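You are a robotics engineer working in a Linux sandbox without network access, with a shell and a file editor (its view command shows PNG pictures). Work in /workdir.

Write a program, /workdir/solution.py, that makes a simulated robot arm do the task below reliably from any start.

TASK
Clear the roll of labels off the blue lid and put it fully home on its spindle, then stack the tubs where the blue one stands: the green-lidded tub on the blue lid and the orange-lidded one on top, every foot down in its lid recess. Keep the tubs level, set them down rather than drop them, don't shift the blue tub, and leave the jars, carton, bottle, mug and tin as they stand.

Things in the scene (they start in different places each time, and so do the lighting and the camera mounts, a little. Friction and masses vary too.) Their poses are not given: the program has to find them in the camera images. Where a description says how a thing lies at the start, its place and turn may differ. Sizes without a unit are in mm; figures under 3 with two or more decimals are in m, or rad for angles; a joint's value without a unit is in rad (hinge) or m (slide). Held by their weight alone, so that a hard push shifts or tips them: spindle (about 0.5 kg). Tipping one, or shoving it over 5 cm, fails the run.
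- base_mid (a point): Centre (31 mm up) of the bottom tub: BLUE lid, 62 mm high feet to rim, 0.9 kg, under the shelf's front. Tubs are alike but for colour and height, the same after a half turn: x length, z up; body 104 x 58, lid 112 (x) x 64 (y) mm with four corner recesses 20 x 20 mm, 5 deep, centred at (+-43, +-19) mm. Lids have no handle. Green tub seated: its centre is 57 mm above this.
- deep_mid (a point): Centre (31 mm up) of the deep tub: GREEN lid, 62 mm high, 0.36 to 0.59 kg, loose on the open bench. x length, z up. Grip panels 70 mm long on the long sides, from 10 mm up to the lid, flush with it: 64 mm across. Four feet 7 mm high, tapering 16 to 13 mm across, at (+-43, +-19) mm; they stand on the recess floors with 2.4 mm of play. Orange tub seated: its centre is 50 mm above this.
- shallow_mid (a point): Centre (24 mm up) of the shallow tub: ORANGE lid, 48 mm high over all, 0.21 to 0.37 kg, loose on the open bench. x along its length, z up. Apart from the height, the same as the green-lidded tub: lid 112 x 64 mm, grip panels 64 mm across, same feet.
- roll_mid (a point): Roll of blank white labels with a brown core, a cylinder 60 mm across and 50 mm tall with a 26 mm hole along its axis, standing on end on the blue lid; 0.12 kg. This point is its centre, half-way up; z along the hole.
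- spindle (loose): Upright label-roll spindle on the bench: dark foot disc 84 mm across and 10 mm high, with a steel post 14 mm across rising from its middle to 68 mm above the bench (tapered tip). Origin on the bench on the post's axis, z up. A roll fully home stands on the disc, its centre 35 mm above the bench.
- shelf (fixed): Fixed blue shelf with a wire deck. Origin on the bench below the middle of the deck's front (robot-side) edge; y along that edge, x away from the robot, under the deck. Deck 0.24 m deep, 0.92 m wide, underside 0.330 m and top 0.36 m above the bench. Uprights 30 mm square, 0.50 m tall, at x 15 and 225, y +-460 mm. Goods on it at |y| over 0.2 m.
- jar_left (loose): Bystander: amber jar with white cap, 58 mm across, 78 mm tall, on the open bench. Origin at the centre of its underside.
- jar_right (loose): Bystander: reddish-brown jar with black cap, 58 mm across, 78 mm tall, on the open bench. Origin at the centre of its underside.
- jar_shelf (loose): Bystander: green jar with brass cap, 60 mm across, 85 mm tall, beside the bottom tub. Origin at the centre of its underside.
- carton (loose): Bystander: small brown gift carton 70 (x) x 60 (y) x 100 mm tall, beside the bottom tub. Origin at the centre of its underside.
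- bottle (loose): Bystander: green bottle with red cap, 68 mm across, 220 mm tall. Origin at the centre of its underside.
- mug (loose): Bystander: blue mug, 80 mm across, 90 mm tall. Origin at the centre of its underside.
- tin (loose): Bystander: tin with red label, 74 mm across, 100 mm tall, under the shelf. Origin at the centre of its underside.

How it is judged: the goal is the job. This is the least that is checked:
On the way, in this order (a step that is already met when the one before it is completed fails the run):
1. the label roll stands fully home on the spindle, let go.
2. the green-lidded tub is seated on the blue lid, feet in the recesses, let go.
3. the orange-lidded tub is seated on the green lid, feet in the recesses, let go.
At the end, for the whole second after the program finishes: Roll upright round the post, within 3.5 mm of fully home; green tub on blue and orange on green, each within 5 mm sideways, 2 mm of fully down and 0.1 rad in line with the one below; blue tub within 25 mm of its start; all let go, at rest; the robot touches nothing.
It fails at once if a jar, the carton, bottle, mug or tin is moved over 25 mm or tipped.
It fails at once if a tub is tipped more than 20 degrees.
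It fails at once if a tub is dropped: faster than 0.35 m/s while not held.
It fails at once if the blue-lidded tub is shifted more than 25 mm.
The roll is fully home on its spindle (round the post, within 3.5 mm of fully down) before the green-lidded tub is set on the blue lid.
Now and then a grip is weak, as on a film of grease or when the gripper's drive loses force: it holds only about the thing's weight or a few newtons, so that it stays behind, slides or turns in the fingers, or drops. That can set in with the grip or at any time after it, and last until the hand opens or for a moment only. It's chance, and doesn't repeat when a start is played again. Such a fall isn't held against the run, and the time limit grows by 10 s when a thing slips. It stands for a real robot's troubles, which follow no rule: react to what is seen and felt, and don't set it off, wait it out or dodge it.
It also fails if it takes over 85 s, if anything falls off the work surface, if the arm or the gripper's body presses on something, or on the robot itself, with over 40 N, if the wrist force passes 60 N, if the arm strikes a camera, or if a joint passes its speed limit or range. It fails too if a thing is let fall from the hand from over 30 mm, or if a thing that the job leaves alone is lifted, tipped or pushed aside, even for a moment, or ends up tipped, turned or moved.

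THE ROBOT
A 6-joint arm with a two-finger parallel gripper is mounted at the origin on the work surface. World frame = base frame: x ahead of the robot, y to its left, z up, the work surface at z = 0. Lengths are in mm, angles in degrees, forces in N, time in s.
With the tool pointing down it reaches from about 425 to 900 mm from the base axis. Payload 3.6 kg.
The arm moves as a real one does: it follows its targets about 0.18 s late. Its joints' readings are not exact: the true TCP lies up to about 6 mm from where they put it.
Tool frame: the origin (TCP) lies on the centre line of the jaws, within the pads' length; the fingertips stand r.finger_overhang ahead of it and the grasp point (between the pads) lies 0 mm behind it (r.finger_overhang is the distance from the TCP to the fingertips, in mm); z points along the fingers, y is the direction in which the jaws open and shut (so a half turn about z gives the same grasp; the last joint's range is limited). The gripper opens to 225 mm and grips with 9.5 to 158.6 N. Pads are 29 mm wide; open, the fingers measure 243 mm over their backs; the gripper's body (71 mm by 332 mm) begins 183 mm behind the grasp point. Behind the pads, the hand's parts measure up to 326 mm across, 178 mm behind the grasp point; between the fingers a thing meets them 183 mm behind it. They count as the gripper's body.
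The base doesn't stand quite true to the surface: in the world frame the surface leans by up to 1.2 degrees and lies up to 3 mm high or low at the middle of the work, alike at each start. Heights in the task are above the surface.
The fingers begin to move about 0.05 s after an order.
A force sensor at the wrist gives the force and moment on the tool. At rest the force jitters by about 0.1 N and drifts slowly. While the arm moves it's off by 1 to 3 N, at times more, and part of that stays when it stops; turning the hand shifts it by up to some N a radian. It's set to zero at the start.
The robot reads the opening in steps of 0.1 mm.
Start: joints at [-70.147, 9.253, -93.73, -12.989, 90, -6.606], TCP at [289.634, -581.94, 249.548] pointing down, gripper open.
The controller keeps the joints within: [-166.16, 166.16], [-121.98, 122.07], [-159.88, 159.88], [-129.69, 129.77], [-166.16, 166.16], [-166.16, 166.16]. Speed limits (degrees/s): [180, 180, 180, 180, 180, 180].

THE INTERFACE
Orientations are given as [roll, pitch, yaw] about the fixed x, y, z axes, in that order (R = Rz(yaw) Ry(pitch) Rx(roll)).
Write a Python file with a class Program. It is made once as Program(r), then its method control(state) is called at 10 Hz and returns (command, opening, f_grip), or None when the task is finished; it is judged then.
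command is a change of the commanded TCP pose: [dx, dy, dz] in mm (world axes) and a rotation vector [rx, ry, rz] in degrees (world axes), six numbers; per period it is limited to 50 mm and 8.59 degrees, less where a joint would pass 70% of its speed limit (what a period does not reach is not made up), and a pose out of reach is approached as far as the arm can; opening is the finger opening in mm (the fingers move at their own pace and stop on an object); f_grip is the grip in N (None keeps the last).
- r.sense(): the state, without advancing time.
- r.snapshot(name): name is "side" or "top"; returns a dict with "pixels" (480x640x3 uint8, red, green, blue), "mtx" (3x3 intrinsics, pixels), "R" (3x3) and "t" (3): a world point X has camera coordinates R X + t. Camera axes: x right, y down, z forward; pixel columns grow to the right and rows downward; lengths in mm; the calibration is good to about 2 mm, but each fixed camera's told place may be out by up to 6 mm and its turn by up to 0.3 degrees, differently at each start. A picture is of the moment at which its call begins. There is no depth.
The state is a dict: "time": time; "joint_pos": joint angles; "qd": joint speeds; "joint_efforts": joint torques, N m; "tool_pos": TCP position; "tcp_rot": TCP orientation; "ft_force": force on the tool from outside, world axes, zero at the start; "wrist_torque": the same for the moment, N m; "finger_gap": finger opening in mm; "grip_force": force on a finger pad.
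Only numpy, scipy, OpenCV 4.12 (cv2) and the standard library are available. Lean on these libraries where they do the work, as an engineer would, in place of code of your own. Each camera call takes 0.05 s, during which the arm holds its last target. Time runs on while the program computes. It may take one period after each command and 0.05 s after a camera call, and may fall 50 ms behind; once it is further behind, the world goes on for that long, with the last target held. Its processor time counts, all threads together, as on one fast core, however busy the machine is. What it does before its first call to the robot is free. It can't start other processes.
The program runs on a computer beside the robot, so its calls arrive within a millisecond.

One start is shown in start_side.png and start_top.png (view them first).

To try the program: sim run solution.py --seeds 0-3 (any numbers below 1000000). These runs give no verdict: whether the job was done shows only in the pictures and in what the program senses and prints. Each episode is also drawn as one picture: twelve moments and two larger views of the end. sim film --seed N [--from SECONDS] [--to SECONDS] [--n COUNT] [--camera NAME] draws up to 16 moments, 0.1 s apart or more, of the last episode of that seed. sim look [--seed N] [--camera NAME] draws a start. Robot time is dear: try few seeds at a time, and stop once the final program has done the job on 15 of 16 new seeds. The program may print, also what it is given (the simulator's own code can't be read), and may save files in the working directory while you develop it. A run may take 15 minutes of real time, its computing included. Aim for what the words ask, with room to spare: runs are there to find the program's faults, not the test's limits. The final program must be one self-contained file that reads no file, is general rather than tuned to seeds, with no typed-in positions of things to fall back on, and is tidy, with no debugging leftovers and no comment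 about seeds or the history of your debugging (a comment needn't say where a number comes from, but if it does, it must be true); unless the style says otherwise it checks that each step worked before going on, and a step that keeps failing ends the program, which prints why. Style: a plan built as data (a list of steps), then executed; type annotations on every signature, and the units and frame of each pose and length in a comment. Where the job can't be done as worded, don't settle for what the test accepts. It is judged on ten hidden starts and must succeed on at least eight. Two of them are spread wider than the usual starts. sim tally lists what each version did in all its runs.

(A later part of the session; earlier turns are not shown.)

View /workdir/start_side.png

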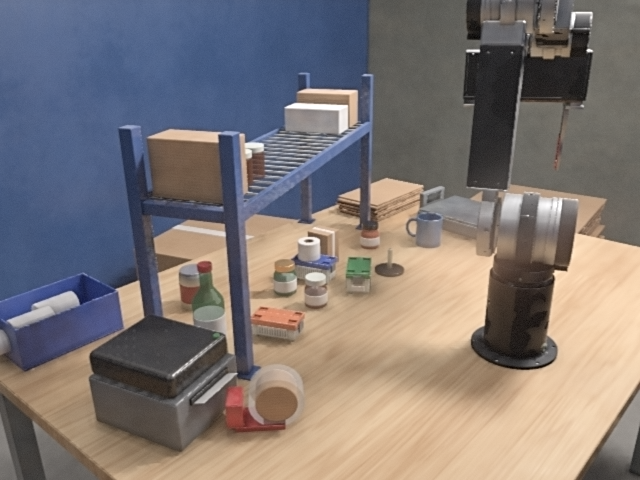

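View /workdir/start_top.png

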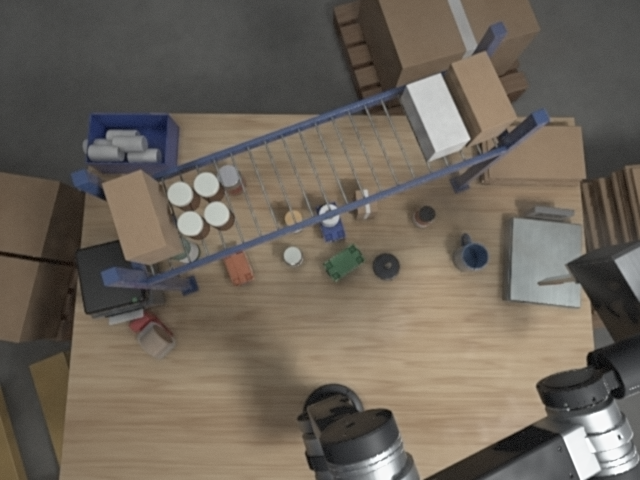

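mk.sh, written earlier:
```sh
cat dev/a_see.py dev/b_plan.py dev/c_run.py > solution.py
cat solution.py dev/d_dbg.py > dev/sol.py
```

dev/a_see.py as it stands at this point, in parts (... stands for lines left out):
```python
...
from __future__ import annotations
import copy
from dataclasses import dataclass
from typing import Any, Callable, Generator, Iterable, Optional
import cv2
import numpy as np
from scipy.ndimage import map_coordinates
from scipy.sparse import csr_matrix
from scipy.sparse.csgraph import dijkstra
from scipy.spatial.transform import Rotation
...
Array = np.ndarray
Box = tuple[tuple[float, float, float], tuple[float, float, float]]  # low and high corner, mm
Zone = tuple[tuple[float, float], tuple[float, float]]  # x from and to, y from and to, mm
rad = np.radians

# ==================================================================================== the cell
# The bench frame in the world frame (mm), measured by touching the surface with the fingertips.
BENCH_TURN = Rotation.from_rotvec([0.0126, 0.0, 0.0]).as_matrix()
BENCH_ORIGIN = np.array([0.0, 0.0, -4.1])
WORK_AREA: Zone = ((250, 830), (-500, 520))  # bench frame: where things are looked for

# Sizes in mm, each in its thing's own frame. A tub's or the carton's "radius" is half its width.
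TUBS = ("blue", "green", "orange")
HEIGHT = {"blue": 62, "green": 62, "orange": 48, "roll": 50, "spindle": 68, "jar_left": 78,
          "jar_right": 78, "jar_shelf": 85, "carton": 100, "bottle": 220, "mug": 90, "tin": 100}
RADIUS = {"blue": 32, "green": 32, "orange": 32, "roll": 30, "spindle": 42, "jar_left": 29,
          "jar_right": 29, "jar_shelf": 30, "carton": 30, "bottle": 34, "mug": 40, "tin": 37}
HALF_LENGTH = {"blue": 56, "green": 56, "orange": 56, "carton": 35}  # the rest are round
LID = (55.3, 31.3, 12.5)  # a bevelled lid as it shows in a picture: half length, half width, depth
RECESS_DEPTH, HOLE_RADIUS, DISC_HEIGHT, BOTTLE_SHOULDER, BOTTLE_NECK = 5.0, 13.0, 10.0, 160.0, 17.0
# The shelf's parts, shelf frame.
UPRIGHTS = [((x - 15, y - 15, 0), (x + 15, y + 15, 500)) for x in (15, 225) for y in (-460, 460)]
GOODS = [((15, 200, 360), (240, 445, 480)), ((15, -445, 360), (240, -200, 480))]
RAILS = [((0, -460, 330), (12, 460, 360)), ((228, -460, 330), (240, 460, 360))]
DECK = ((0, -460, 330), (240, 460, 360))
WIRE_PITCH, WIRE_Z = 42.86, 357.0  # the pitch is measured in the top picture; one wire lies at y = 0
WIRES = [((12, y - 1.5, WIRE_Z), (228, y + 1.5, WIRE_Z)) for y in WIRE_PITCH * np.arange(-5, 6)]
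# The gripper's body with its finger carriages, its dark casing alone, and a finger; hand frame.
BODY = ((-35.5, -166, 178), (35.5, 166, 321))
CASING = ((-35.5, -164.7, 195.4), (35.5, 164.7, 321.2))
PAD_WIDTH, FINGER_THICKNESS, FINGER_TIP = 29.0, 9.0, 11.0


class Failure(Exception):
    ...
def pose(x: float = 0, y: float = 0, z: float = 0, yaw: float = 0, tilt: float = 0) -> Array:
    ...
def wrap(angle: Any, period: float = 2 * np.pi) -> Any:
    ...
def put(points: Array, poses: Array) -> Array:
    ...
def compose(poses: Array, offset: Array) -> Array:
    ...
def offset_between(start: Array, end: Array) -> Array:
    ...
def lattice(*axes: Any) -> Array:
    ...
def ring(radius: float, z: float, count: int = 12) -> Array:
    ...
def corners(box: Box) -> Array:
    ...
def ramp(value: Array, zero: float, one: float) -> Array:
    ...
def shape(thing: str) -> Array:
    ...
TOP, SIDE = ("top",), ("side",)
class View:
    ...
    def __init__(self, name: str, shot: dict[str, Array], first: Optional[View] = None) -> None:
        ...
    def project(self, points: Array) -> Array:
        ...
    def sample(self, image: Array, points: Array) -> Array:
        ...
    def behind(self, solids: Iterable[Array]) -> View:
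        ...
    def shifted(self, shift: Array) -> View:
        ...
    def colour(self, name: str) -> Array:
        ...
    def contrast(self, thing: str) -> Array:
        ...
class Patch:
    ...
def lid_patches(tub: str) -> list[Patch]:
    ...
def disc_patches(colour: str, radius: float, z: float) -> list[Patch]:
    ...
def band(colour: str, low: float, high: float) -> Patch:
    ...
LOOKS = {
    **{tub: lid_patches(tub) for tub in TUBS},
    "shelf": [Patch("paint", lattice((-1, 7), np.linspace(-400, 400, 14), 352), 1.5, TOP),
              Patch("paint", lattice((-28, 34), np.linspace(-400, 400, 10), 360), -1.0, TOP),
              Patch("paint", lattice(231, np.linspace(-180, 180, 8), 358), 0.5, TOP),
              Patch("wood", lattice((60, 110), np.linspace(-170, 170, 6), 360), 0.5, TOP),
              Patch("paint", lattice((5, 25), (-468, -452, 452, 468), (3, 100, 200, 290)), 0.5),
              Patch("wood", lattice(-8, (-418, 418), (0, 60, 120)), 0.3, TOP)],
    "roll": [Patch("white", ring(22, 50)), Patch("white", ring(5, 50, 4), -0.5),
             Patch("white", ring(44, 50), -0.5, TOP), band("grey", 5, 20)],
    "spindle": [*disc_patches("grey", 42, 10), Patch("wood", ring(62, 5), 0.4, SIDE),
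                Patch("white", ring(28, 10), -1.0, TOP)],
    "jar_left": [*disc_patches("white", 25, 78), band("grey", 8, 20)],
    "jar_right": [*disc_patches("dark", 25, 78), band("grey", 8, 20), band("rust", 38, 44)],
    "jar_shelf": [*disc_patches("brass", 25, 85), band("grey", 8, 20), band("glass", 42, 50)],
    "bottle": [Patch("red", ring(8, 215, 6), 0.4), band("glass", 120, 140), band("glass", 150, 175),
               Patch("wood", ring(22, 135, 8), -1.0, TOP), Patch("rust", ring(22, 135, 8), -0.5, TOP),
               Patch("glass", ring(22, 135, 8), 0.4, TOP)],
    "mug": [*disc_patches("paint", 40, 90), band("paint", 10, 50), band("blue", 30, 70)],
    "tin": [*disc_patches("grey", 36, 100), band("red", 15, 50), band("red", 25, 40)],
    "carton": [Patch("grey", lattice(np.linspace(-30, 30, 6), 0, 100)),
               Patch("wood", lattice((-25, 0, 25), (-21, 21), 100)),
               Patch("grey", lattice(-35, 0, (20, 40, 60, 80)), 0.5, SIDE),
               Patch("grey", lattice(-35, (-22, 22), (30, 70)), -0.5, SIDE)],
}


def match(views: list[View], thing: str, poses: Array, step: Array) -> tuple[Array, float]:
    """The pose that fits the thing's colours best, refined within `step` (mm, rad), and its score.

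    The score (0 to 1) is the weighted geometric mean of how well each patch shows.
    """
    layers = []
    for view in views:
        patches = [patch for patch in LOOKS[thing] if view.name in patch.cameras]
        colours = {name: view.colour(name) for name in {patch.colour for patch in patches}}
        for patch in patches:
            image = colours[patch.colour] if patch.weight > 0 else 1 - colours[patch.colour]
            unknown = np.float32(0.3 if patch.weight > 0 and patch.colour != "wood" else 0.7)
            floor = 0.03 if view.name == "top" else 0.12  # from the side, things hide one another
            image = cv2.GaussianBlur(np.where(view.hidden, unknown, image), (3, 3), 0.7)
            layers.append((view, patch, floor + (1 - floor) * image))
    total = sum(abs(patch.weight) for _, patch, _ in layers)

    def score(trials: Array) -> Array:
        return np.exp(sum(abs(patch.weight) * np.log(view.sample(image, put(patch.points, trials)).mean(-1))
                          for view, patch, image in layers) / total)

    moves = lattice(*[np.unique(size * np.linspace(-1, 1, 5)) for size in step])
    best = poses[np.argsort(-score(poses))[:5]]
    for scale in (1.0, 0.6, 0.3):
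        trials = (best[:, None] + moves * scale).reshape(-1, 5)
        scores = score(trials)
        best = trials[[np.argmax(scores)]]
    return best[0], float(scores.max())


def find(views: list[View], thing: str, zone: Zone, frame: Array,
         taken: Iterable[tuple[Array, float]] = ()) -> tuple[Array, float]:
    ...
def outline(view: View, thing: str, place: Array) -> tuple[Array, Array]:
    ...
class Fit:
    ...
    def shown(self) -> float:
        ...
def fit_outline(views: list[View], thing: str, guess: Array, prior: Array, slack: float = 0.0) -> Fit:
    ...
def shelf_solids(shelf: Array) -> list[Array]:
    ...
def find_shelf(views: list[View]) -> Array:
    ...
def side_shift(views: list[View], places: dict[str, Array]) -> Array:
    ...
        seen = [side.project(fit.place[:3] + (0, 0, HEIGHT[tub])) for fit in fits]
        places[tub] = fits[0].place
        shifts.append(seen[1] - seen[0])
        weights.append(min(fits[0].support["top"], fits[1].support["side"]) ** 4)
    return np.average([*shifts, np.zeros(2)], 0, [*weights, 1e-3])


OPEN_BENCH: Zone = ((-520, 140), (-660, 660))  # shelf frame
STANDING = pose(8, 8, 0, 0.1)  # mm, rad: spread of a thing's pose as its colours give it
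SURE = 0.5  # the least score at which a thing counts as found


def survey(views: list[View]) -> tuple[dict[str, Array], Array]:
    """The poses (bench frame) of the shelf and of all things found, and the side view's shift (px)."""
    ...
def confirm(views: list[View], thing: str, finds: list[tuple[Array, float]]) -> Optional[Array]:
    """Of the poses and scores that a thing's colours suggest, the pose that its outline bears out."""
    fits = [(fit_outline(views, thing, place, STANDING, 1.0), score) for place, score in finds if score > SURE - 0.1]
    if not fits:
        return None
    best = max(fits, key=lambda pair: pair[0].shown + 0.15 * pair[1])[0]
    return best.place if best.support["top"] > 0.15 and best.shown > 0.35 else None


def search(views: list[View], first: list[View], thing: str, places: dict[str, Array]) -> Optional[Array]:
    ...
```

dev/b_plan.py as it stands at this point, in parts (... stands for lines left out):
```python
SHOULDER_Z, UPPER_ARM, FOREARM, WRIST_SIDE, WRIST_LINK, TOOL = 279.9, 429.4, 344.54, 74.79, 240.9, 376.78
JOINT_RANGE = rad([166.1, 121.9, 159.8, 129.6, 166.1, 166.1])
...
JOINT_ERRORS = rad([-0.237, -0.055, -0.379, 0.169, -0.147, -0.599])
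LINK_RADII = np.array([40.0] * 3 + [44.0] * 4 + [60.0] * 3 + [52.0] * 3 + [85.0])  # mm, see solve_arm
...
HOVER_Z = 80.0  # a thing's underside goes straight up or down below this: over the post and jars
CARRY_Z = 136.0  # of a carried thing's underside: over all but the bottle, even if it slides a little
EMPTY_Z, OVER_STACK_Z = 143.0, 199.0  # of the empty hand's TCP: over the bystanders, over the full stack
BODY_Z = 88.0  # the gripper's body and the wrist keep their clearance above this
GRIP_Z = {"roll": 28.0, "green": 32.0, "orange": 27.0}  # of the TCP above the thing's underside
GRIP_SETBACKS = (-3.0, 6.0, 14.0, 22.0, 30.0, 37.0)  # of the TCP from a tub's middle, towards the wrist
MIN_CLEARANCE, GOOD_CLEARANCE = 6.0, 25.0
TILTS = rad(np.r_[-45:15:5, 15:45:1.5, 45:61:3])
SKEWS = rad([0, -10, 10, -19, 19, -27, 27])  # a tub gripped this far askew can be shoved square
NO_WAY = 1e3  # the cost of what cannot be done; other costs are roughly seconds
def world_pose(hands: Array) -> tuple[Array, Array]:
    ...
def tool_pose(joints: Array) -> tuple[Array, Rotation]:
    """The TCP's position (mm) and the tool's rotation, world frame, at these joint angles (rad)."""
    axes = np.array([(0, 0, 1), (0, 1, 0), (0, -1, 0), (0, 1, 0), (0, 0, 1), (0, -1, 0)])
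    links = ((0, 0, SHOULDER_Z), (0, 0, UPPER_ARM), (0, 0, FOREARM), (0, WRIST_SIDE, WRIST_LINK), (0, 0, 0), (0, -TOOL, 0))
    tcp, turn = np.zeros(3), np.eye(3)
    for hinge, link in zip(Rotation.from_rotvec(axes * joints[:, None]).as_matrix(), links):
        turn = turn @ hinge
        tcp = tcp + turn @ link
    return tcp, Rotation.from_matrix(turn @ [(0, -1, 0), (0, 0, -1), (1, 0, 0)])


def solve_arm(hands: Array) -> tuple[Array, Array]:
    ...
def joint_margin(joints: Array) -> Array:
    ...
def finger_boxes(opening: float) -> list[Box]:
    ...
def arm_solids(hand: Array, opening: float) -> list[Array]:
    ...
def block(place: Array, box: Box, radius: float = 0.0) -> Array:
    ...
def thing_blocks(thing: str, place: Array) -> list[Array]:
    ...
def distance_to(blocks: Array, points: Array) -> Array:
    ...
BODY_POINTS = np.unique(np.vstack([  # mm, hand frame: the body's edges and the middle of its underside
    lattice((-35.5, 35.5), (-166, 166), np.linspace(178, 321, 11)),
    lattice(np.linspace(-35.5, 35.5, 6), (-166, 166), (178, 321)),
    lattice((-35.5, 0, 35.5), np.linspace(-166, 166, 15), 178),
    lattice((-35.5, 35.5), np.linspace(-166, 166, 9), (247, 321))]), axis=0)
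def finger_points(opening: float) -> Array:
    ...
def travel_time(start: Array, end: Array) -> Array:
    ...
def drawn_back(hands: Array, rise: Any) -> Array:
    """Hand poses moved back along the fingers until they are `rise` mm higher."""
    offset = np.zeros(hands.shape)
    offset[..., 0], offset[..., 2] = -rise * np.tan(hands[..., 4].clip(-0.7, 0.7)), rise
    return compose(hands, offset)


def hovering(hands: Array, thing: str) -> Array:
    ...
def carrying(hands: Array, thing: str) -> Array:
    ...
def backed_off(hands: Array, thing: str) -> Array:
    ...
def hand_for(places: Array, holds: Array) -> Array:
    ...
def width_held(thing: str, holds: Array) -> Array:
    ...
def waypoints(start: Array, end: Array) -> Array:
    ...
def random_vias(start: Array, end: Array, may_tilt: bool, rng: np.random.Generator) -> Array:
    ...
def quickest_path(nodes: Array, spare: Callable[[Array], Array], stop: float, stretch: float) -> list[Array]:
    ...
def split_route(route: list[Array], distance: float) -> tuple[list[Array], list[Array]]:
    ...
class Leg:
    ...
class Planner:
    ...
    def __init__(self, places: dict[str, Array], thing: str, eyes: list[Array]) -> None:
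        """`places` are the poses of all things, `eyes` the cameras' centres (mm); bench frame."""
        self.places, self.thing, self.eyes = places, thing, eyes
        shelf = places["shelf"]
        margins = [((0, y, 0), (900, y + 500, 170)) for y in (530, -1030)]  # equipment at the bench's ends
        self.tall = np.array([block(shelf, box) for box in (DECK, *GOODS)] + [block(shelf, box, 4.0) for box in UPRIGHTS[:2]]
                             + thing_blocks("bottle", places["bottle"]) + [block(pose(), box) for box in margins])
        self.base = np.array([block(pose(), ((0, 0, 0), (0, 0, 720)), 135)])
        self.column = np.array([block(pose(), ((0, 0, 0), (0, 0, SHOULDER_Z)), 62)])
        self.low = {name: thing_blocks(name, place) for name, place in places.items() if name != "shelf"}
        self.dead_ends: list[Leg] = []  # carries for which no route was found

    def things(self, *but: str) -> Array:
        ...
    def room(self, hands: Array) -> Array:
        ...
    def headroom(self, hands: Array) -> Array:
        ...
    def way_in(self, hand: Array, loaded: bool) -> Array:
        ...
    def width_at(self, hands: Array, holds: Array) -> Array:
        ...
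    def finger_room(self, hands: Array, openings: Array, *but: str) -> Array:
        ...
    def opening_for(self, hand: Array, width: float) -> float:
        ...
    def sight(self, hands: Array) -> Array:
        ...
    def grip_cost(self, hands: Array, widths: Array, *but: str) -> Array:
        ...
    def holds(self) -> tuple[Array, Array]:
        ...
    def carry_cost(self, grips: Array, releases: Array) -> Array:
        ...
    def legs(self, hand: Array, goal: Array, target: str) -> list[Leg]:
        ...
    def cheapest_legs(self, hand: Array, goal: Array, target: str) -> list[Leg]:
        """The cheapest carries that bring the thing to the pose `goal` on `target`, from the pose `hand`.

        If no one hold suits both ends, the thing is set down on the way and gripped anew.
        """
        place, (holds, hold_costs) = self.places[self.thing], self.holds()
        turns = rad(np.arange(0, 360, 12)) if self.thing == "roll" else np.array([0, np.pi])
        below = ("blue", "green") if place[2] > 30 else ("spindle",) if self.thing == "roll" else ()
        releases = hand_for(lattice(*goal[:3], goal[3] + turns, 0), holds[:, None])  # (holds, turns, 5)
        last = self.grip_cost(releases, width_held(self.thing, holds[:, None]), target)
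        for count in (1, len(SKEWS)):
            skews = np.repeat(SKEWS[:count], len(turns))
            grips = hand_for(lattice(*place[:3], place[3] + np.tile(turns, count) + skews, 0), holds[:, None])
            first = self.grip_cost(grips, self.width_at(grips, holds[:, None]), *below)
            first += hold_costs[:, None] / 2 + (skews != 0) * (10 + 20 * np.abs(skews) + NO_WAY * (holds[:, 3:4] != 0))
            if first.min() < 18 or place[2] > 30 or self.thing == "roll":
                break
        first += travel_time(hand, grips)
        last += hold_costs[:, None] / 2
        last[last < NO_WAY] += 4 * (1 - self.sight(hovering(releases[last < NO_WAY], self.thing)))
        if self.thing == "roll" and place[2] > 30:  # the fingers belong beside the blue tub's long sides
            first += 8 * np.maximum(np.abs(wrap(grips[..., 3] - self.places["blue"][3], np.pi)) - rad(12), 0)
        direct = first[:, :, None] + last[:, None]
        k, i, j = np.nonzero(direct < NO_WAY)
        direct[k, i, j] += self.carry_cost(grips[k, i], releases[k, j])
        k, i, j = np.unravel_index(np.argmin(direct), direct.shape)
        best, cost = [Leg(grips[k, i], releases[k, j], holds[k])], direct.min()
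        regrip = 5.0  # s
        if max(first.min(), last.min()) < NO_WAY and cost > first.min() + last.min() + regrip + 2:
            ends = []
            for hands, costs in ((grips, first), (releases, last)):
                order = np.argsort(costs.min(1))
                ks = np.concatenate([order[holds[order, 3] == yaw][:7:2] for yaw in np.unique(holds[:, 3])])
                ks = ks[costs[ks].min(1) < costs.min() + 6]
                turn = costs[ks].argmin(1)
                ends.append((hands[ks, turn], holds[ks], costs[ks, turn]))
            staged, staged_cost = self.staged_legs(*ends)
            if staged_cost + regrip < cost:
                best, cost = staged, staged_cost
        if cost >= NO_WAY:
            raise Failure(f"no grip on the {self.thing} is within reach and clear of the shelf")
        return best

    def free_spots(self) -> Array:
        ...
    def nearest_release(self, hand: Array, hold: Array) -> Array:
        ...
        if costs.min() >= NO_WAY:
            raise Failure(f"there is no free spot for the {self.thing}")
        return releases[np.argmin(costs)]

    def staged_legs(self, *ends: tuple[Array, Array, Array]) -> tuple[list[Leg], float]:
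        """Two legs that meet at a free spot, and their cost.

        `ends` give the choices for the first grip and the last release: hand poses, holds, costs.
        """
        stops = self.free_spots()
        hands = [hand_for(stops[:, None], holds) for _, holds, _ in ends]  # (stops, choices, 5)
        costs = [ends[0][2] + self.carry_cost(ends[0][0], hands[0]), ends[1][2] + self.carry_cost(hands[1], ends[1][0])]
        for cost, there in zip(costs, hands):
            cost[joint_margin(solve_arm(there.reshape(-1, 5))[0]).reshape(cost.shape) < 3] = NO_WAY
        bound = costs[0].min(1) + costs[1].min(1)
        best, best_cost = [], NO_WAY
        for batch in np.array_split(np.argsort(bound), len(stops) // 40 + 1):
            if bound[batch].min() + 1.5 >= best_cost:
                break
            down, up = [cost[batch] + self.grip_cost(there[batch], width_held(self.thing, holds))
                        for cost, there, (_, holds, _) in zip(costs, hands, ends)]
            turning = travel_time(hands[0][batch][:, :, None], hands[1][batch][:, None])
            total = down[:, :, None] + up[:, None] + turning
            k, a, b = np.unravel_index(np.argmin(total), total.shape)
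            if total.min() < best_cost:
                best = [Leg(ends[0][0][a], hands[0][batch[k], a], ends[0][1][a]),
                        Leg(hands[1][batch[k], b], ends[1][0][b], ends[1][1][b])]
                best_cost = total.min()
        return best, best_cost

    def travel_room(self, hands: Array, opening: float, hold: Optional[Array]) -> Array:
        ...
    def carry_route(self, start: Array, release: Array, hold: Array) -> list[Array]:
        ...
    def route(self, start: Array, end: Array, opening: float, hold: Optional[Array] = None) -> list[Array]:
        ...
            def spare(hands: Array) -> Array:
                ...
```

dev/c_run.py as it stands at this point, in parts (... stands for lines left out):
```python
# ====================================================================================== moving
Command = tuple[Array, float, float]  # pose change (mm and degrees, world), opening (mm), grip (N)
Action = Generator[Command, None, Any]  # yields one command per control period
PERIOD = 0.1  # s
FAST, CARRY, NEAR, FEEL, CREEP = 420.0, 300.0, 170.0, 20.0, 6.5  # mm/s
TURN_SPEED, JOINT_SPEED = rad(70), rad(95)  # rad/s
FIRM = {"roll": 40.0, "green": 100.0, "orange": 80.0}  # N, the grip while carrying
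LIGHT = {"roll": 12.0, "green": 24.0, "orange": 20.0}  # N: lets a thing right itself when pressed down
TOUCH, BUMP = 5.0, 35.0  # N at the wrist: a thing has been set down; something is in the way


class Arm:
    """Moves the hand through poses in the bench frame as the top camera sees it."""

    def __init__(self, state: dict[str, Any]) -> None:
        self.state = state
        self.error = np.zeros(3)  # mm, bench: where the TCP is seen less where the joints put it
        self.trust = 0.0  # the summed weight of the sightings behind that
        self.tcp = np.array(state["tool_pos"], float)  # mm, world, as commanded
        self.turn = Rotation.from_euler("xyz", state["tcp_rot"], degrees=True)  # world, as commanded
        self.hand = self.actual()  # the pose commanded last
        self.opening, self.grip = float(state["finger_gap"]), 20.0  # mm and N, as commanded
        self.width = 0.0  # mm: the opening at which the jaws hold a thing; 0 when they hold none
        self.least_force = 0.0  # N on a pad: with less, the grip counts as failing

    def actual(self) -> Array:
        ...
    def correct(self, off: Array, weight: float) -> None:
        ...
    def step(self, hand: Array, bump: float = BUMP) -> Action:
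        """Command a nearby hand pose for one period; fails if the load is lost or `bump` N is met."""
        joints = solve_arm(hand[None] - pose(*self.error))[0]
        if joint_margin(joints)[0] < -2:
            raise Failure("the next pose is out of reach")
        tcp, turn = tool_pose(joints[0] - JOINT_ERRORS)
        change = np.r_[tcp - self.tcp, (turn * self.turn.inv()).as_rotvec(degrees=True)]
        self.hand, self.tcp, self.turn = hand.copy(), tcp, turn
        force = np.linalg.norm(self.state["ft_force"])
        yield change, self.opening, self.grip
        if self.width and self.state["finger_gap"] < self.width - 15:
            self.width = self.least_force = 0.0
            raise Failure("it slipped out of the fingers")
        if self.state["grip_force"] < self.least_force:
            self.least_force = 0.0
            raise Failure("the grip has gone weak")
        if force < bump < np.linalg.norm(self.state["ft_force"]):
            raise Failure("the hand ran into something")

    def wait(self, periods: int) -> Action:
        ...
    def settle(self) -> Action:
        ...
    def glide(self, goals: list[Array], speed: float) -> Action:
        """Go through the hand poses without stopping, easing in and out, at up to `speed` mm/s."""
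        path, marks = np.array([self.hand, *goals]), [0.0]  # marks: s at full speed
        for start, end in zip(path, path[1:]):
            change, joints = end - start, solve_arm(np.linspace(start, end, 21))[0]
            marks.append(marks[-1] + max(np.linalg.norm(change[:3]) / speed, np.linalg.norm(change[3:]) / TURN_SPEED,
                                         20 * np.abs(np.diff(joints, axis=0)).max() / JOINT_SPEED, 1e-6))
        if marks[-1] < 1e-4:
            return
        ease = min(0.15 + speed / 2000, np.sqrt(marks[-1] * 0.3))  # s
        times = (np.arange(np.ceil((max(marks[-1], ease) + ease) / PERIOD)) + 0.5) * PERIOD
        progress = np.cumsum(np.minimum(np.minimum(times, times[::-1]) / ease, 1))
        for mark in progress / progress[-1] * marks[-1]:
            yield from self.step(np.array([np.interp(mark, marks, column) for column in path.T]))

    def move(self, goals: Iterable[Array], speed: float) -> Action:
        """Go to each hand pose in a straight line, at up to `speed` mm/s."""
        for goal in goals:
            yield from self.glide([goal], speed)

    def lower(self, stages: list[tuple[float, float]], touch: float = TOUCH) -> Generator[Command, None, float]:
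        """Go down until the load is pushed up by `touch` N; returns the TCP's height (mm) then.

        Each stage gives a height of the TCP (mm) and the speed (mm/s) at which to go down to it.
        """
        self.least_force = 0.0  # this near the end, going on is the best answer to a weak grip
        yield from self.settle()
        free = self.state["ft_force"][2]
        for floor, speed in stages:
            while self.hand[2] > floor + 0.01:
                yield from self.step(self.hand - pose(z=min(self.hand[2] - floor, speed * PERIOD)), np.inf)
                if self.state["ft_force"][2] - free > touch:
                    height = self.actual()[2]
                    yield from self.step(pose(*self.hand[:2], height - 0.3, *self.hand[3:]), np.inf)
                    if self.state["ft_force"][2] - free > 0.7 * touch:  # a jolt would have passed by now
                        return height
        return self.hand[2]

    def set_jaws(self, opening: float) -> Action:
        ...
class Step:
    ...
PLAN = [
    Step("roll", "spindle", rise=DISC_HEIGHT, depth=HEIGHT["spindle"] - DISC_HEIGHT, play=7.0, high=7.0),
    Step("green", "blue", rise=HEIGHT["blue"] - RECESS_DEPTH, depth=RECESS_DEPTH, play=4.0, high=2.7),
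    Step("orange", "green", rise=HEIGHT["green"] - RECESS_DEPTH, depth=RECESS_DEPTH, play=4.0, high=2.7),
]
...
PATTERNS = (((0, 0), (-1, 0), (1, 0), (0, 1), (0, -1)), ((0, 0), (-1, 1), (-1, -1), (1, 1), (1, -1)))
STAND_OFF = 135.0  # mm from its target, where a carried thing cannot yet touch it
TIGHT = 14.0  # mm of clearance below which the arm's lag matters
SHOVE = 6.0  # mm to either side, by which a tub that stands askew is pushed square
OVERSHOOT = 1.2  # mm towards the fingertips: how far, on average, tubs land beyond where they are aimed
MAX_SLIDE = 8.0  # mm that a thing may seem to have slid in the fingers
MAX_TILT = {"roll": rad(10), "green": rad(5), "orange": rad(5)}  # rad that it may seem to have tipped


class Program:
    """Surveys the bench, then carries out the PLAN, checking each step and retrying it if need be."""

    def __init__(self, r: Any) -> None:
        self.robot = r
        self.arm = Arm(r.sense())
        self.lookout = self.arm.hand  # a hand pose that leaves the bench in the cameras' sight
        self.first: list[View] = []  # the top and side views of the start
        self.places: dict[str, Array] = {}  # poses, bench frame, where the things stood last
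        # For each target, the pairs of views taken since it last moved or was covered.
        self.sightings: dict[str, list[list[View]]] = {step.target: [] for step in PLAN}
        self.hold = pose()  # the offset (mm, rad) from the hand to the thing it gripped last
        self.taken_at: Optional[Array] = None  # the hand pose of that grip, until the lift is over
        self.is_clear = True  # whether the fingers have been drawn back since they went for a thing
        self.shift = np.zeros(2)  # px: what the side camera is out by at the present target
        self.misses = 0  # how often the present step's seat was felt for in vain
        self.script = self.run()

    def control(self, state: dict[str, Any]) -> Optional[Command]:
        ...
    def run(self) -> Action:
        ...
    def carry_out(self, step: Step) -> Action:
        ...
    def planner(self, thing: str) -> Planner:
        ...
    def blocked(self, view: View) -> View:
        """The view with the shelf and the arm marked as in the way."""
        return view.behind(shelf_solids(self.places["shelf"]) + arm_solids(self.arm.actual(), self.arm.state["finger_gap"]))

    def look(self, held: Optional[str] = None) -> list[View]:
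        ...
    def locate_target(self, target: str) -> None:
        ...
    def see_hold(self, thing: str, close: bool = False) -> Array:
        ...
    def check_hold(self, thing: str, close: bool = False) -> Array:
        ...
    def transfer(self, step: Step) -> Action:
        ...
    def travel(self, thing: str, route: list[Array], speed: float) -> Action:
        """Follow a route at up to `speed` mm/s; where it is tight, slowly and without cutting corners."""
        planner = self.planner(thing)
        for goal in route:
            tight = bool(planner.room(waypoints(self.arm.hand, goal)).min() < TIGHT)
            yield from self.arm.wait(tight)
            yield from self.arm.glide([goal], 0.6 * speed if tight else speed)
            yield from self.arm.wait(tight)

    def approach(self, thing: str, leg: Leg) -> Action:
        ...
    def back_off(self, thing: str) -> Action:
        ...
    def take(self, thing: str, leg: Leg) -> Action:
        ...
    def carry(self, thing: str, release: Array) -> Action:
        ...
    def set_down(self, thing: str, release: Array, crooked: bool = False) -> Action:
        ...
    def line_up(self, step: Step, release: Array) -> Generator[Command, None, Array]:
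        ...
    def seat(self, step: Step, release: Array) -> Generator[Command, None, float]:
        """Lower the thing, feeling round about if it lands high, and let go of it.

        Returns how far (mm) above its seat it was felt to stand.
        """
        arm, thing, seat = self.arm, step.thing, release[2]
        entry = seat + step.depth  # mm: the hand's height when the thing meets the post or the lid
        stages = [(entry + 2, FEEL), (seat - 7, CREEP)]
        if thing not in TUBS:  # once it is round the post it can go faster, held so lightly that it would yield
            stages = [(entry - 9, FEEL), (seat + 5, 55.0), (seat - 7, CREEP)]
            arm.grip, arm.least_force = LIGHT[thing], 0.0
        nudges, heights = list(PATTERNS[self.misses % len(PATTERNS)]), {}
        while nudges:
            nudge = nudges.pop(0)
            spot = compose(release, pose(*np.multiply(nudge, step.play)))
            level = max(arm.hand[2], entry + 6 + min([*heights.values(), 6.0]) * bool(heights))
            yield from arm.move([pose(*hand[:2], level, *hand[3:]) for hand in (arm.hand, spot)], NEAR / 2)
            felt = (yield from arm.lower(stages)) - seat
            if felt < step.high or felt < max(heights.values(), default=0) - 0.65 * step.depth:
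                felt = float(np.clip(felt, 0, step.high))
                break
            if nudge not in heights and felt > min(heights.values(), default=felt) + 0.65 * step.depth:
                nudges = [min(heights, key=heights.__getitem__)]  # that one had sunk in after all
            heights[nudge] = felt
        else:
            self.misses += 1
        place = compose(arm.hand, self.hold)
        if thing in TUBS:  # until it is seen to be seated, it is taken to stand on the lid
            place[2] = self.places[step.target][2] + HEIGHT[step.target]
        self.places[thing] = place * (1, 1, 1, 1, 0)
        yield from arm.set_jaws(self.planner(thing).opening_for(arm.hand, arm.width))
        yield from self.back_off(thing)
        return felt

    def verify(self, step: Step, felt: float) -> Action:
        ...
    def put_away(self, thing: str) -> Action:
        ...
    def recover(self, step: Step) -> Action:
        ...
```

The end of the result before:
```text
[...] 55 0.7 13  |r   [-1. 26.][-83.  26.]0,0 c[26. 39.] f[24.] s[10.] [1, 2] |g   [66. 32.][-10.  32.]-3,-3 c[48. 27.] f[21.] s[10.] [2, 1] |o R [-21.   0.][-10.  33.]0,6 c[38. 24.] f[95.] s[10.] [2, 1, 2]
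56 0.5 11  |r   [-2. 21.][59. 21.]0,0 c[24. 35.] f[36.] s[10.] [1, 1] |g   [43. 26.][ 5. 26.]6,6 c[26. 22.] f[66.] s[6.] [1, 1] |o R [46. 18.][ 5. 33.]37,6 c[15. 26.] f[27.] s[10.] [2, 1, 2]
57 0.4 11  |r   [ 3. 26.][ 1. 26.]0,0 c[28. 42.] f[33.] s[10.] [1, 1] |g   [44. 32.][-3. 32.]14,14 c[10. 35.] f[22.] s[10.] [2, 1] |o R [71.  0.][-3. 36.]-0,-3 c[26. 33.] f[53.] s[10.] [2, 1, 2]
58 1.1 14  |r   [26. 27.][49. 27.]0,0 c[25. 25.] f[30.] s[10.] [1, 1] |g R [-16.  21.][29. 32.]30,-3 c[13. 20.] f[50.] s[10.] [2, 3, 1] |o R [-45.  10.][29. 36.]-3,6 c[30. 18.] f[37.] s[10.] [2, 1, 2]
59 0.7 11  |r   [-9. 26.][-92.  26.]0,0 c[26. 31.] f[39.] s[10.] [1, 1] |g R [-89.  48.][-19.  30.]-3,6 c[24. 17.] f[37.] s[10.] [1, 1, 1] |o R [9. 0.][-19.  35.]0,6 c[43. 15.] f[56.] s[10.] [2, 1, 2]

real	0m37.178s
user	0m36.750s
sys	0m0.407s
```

```bash
cd /workdir && cat > dev/lint.py <<'E'
import ast,re
s=open('solution.py').read();t=ast.parse(s)
for i,l in enumerate(s.split('\n'),1):
    if len(l)>120: print('long',i,len(l),l.strip()[:60])
for n in ast.walk(t):
    if isinstance(n,ast.FunctionDef):
        a=n.args
        if n.returns is None or any(x.annotation is None and x.arg!='self' for x in a.args+a.kwonlyargs+[v for v in(a.vararg,a.kwarg) if v]): print('annot',n.name)
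        d=ast.get_docstring(n)
        if not d: print('nodoc',n.name)
        elif not re.search(r'mm|bench|frame|px|rad\b',d): print('   nounit',n.name,'|',d.split('\n')[0])
    if isinstance(n,ast.Lambda): print('lambda',n.lineno)
names={n.id for n in ast.walk(t) if isinstance(n,ast.Name) and isinstance(n.ctx,ast.Store)}|{n.name for n in ast.walk(t) if isinstance(n,(ast.FunctionDef,ast.ClassDef))}|{n.attr for n in ast.walk(t) if isinstance(n,ast.Attribute) and isinstance(n.ctx,ast.Store)}|{a.name for n in ast.walk(t) if isinstance(n,ast.ImportFrom) for a in n.names}
used={n.id for n in ast.walk(t) if isinstance(n,ast.Name) and isinstance(n.ctx,ast.Load)}|{n.attr for n in ast.walk(t) if isinstance(n,ast.Attribute) and isinstance(n.ctx,ast.Load)}
print('unused',names-used)
E
python3 dev/lint.py; python3 -m pyflakes solution.py
```

```text
long 526 123 links = ((0, 0, SHOULDER_Z), (0, 0, UPPER_ARM), (0, 0, FOREA
long 745 125 self.tall = np.array([block(shelf, box) for box in (DECK, *G
long 1197 124 return view.behind(shelf_solids(self.places["shelf"]) + arm_
   nounit lattice | Every combination of the given coordinates, one per row.
   nounit ramp | A soft threshold: 0 at `zero`, 1 at `one`.
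   nounit lid_patches | A tub's coloured lid, and other colours round it.
   nounit confirm | Of the poses and scores that a thing's colours suggest, the pose that its outline bears out.
   nounit thing_blocks | The obstacles that stand for a thing at a pose.
   nounit travel_time | Roughly how long (s) the hand takes between poses.
   nounit hovering | Hand poses that hold the thing where it stands, raised straight up until it is free.
   nounit carrying | Hand poses that hold the thing where it stands, taken on from hovering to carrying height.
   nounit backed_off | Hand poses that grip the thing, drawn back until the fingertips are clear above it.
   nounit hand_for | The hand poses that put the thing at `places`. A hold is the offset from hand to thing.
   nounit waypoints | Hand poses on the straight line between two, close enough together to check it by.
   nounit random_vias | Hand poses scattered between and round two, and no lower than they are.
   nounit __init__ | `first` is the same camera's picture of the start, when the arm was out of the way.
   nounit colour | How surely (0 to 1) each pixel has the named colour.
   nounit contrast | An image that falls off across the outline of the thing (or of the "hand").
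nodoc score
   nounit shown | The share of the outline that the pictures show on average.
   nounit things | The obstacles that stand for all loose things but the named ones.
   nounit way_in | The hand pose from which a gripping pose is come at, and to which it is left.
   nounit sight | The share of the held thing's top that the gripper's body leaves in the cameras' sight.
   nounit carry_cost | The cost of carrying the thing from gripping poses to releasing poses, detours included.
   nounit legs | The cheapest way to bring the thing to the pose `goal` on `target` that has clear routes.
   nounit cheapest_legs | The cheapest carries that bring the thing to the pose `goal` on `target`, from the pose `hand`.
   nounit staged_legs | Two legs that meet at a free spot, and their cost.
   nounit carry_route | Hand poses that carry the thing from `start` to where it can be brought down to `release`.
   nounit route | Hand poses to pass through in straight lines from `start` up to `end`.
nodoc __init__
   nounit wait | Hold still.
   nounit settle | Wait until the arm has caught up with its target.
nodoc __init__
   nounit run | The whole job.
   nounit carry_out | Do one step, finding the thing anew after each try that fails.
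   nounit planner | A planner for moving the thing among the others as they stand now.
   nounit blocked | The view with the shelf and the arm marked as in the way.
   nounit look | Take a top and a side view. With nothing `held`, they also correct the arm's readings.
   nounit locate_target | Refit the target in the clearest pictures of it.
   nounit check_hold | As see_hold, but fails if the thing has slid or tipped in the fingers.
   nounit transfer | Pick the thing up, by way of a free spot if the hand must change its hold, and seat it.
   nounit approach | Bring the open fingers to either side of the thing.
   nounit back_off | Draw the open fingers away from the thing.
   nounit take | Close the fingers on the thing, lift it to carrying height and see that it came along.
   nounit carry | Carry the thing to where it can be brought down to the hand pose `release`.
   nounit set_down | Lower the thing towards the hand pose `release` until it stands, and let go of it.
   nounit line_up | Carry the thing to just over its target; returns the hand pose `release` corrected by sight.
   nounit put_away | Stand a badly held thing back where it was just taken from, or else on a free spot.
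   nounit recover | Put down what the hand still holds, draw back and find the thing again.
lambda 473
lambda 1222
unused {'annotations', 'Program', '__init__', 'control', '_'}
```

```bash
cd /workdir && export OMP_NUM_THREADS=1 OPENBLAS_NUM_THREADS=1; cat dev/ed.py; grep -n "KEEP_OUT\|np.inf\|across = 1.7" dev/*_*.py | head; python3 - <<'E'
import sys; sys.path.insert(0,'dev')
from ed import Ed
e=Ed('a_see.py')
e.rep('''WORK_AREA: Zone = ((250, 830), (-500, 520))  # bench frame: where things are looked for
''','''WORK_AREA: Zone = ((250, 830), (-500, 520))  # mm, bench frame: where things are looked for
KEEP_OUT = [((0, y, 0), (900, y + 500, 170)) for y in (530, -1030)]  # mm, bench frame: the bench's cluttered ends
''')
e.rep("# The shelf's parts, shelf frame.","# The shelf's parts; mm, shelf frame.")
e.rep("and a finger; hand frame.","and a finger; mm, hand frame.")
e.rep('''Of the poses and scores that a thing's colours suggest, the pose that its outline bears out."""''','''Of the poses (bench frame) and scores that a thing's colours suggest, the pose its outline bears out."""''')
e.rep('''    def score(trials: Array) -> Array:
''','''    def score(trials: Array) -> Array:
        """The score of each trial pose (bench frame)."""
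''')
e.rep('''"""The pose that fits the thing's colours best, refined within `step` (mm, rad), and its score.''','''"""Of `poses` (bench frame), the best for the thing's colours, refined by up to about `step` (mm, rad).''')
e.rep("The score (0 to 1) is the weighted geometric mean of how well each patch shows.","Also returns its score (0 to 1): the weighted geometric mean of how well each patch shows.")
e.rep('''OPEN_BENCH: Zone = ((-520, 140), (-660, 660))  # shelf frame''','''OPEN_BENCH: Zone = ((-520, 140), (-660, 660))  # mm, shelf frame''')
e.rep('''LOOKS = {
''','''LOOKS = {  # mm, each in its thing's own frame
''')
e.save()
e=Ed('b_plan.py')
e.rep('''    links = ((0, 0, SHOULDER_Z), (0, 0, UPPER_ARM), (0, 0, FOREARM), (0, WRIST_SIDE, WRIST_LINK), (0, 0, 0), (0, -TOOL, 0))
''','''    links = ((0, 0, SHOULDER_Z), (0, 0, UPPER_ARM), (0, 0, FOREARM),
             (0, WRIST_SIDE, WRIST_LINK), (0, 0, 0), (0, -TOOL, 0))
''')
e.rep('''        margins = [((0, y, 0), (900, y + 500, 170)) for y in (530, -1030)]  # equipment at the bench's ends
        self.tall = np.array([block(shelf, box) for box in (DECK, *GOODS)] + [block(shelf, box, 4.0) for box in UPRIGHTS[:2]]
                             + thing_blocks("bottle", places["bottle"]) + [block(pose(), box) for box in margins])
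        self.base = np.array([block(pose(), ((0, 0, 0), (0, 0, 720)), 135)])
        self.column = np.array([block(pose(), ((0, 0, 0), (0, 0, SHOULDER_Z)), 62)])
''','''        self.tall = np.array([*(block(shelf, box) for box in (DECK, *GOODS)),
                              *(block(shelf, box, 4.0) for box in UPRIGHTS[:2]),
                              *(block(pose(), box) for box in KEEP_OUT), *thing_blocks("bottle", places["bottle"])])
        self.base = np.array([block(pose(), ((0, 0, 0), (0, 0, 720)), 135)])  # mm: kept clear by the hand
        self.column = np.array([block(pose(), ((0, 0, 0), (0, 0, SHOULDER_Z)), 62)])  # mm: by the knuckle
''')
for a,b in [("that stand for a thing at a pose.","that stand for a thing at a pose (bench frame)."),
("the hand takes between poses.","the hand takes between poses (bench frame)."),
("Hand poses moved back along","Hand poses (bench frame) moved back along"),
("Hand poses that hold the thing where it stands, raised","Hand poses (bench frame) that hold the thing where it stands, raised"),
("Hand poses that hold the thing where it stands, taken on from hovering to carrying height.","Hand poses (bench frame) that hold the thing where it stands, taken up to carrying height."),
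("Hand poses that grip the thing, drawn","Hand poses (bench frame) that grip the thing, drawn"),
("The hand poses that put the thing at `places`. A hold is the offset from hand to thing.","The hand poses that put the thing at `places` (bench frame), given offsets (mm, rad) from hand to thing."),
("Hand poses on the straight line between two,","Hand poses (bench frame) on the straight line between two,"),
("Hand poses scattered between","Hand poses (bench frame) scattered between"),
("The hand pose from which a gripping pose","The hand pose (bench frame) from which a gripping pose"),
("The share of the held thing's top that the gripper's body leaves in the cameras' sight.","The share of the held thing's top that the cameras see past the body at each hand pose (bench frame)."),
("from gripping poses to releasing poses, detours included.","from gripping to releasing poses (bench frame), detours included."),
("The cheapest way to bring the thing to the pose `goal` on `target` that has clear routes.","As cheapest_legs (poses in the bench frame), but only carries that have a clear route."),
("The cheapest carries that bring the thing to the pose `goal` on `target`, from the pose `hand`.","The cheapest carries that bring the thing to `goal` on `target`, from `hand`; poses, bench frame."),
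("the last release: hand poses, holds, costs.","the last release: hand poses (bench frame), holds, costs."),
("Hand poses that carry the thing from `start` to where it can be brought down to `release`.","Hand poses (bench frame) that carry the thing from `start` to where it can go down to `release`."),
("Hand poses to pass through in straight lines from `start` up to `end`.","Hand poses (bench frame) to pass through in straight lines from `start` up to `end`; `opening` in mm."),
("regrip = 5.0  # s","regrip = 5.0  # s that setting down and gripping anew take"),
]: e.rep(a,b)
e.save()
e=Ed('c_run.py')
e.rep('''        return view.behind(shelf_solids(self.places["shelf"]) + arm_solids(self.arm.actual(), self.arm.state["finger_gap"]))
''','''        arm = arm_solids(self.arm.actual(), self.arm.state["finger_gap"])
        return view.behind(shelf_solids(self.places["shelf"]) + arm)
''')
for a,b in [('''    def __init__(self, state: dict[str, Any]) -> None:
''','''    def __init__(self, state: dict[str, Any]) -> None:
        """`state` is the robot's state at the start."""
'''),
('''    def __init__(self, r: Any) -> None:
''','''    def __init__(self, r: Any) -> None:
        """`r` is the robot."""
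'''),
("# the pose commanded last","# the pose (bench frame) commanded last"),
("Command a nearby hand pose for one period; fails if the load is lost or `bump` N is met.","Command a nearby hand pose (bench frame) for one period; fails on a failing grip or `bump` N."),
("Go through the hand poses without stopping,","Go through hand poses (bench frame) without stopping,"),
("Go to each hand pose in a straight line","Go to each hand pose (bench frame) in a straight line"),
("Each stage gives a height of the TCP (mm)","Each stage gives a height of the TCP (mm, bench)"),
("# a hand pose that leaves the bench in the cameras' sight","# a hand pose (bench frame) that leaves the cameras a clear view"),
("# the hand pose of that grip, until the lift is over","# that grip's hand pose (bench frame), until the lift is over"),
("Follow a route at up to `speed` mm/s; where it is tight, slowly and without cutting corners.","Follow hand poses (bench frame) at up to `speed` mm/s; where it is tight, slowly and with stops."),
("brought down to the hand pose `release`.","brought down to the hand pose `release` (bench frame)."),
("towards the hand pose `release` until it stands, and let go of it.","towards the hand pose `release` (bench frame) until it stands, and let go of it."),
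("Carry the thing to just over its target; returns the hand pose `release` corrected by sight.","Carry the thing over its target; returns the hand pose `release` (bench frame) corrected by sight."),
("Lower the thing, feeling round about if it lands high, and let go of it.","Lower the thing to the hand pose `release` (bench frame), feel about if it lands high, and let go."),
("# N: lets a thing right itself when pressed down","# N: lets a thing yield or right itself when pressed down"),
("As see_hold, but fails if","The offset (mm, rad) that see_hold gives; fails if"),
]: e.rep(a,b)
e.save()
E
sh dev/mk.sh; python3 dev/lint.py | grep -v nounit; cat dev/ends.py
```

```text
class Ed:
    def __init__(s,f): s.f='/workdir/dev/'+f; s.s=open(s.f).read()
    def rep(s,a,b,n=1):
        assert s.s.count(a)>=1,a
        assert n==0 or s.s.count(a)==n,(s.s.count(a),a)
        s.s=s.s.replace(a,b); return s
    def cut(s,a,b,new):
        i=s.s.index(a); j=s.s.index(b,i) if b else len(s.s); s.s=s.s[:i]+new+s.s[j:]; return s
    def save(s): open(s.f,'w').write(s.s)
dev/c_run.py:102:                yield from self.step(self.hand - pose(z=min(self.hand[2] - floor, speed * PERIOD)), np.inf)
dev/c_run.py:105:                    yield from self.step(pose(*self.hand[:2], height - 0.3, *self.hand[3:]), np.inf)
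dev/c_run.py:248:        across = 1.7 if close and thing in TUBS else 3.5  # mm: the jaws centre it, and the shelf hides its edges
lambda 475
lambda 1228
unused {'_', 'control', '__init__', 'Program', 'annotations'}
import sys,glob,cv2,numpy as np,os
T=[]
for s in sys.argv[1:]:
    f=max(glob.glob(f'pics/film_*_{s}.png'),key=os.path.getmtime);im=cv2.imread(f)
    a=cv2.resize(im[40:210,30:270],(480,340),interpolation=cv2.INTER_CUBIC);t=im[750:1090,60:540];e=im[755:1095,660:1140]
    r=np.hstack([a,e,t]);r=cv2.convertScaleAbs(r,alpha=min(115/r.mean(),1.8));cv2.putText(r,s,(5,25),0,.9,(0,255,255),2);T.append(r)
cv2.imwrite('dev/z.png',np.vstack(T))
```

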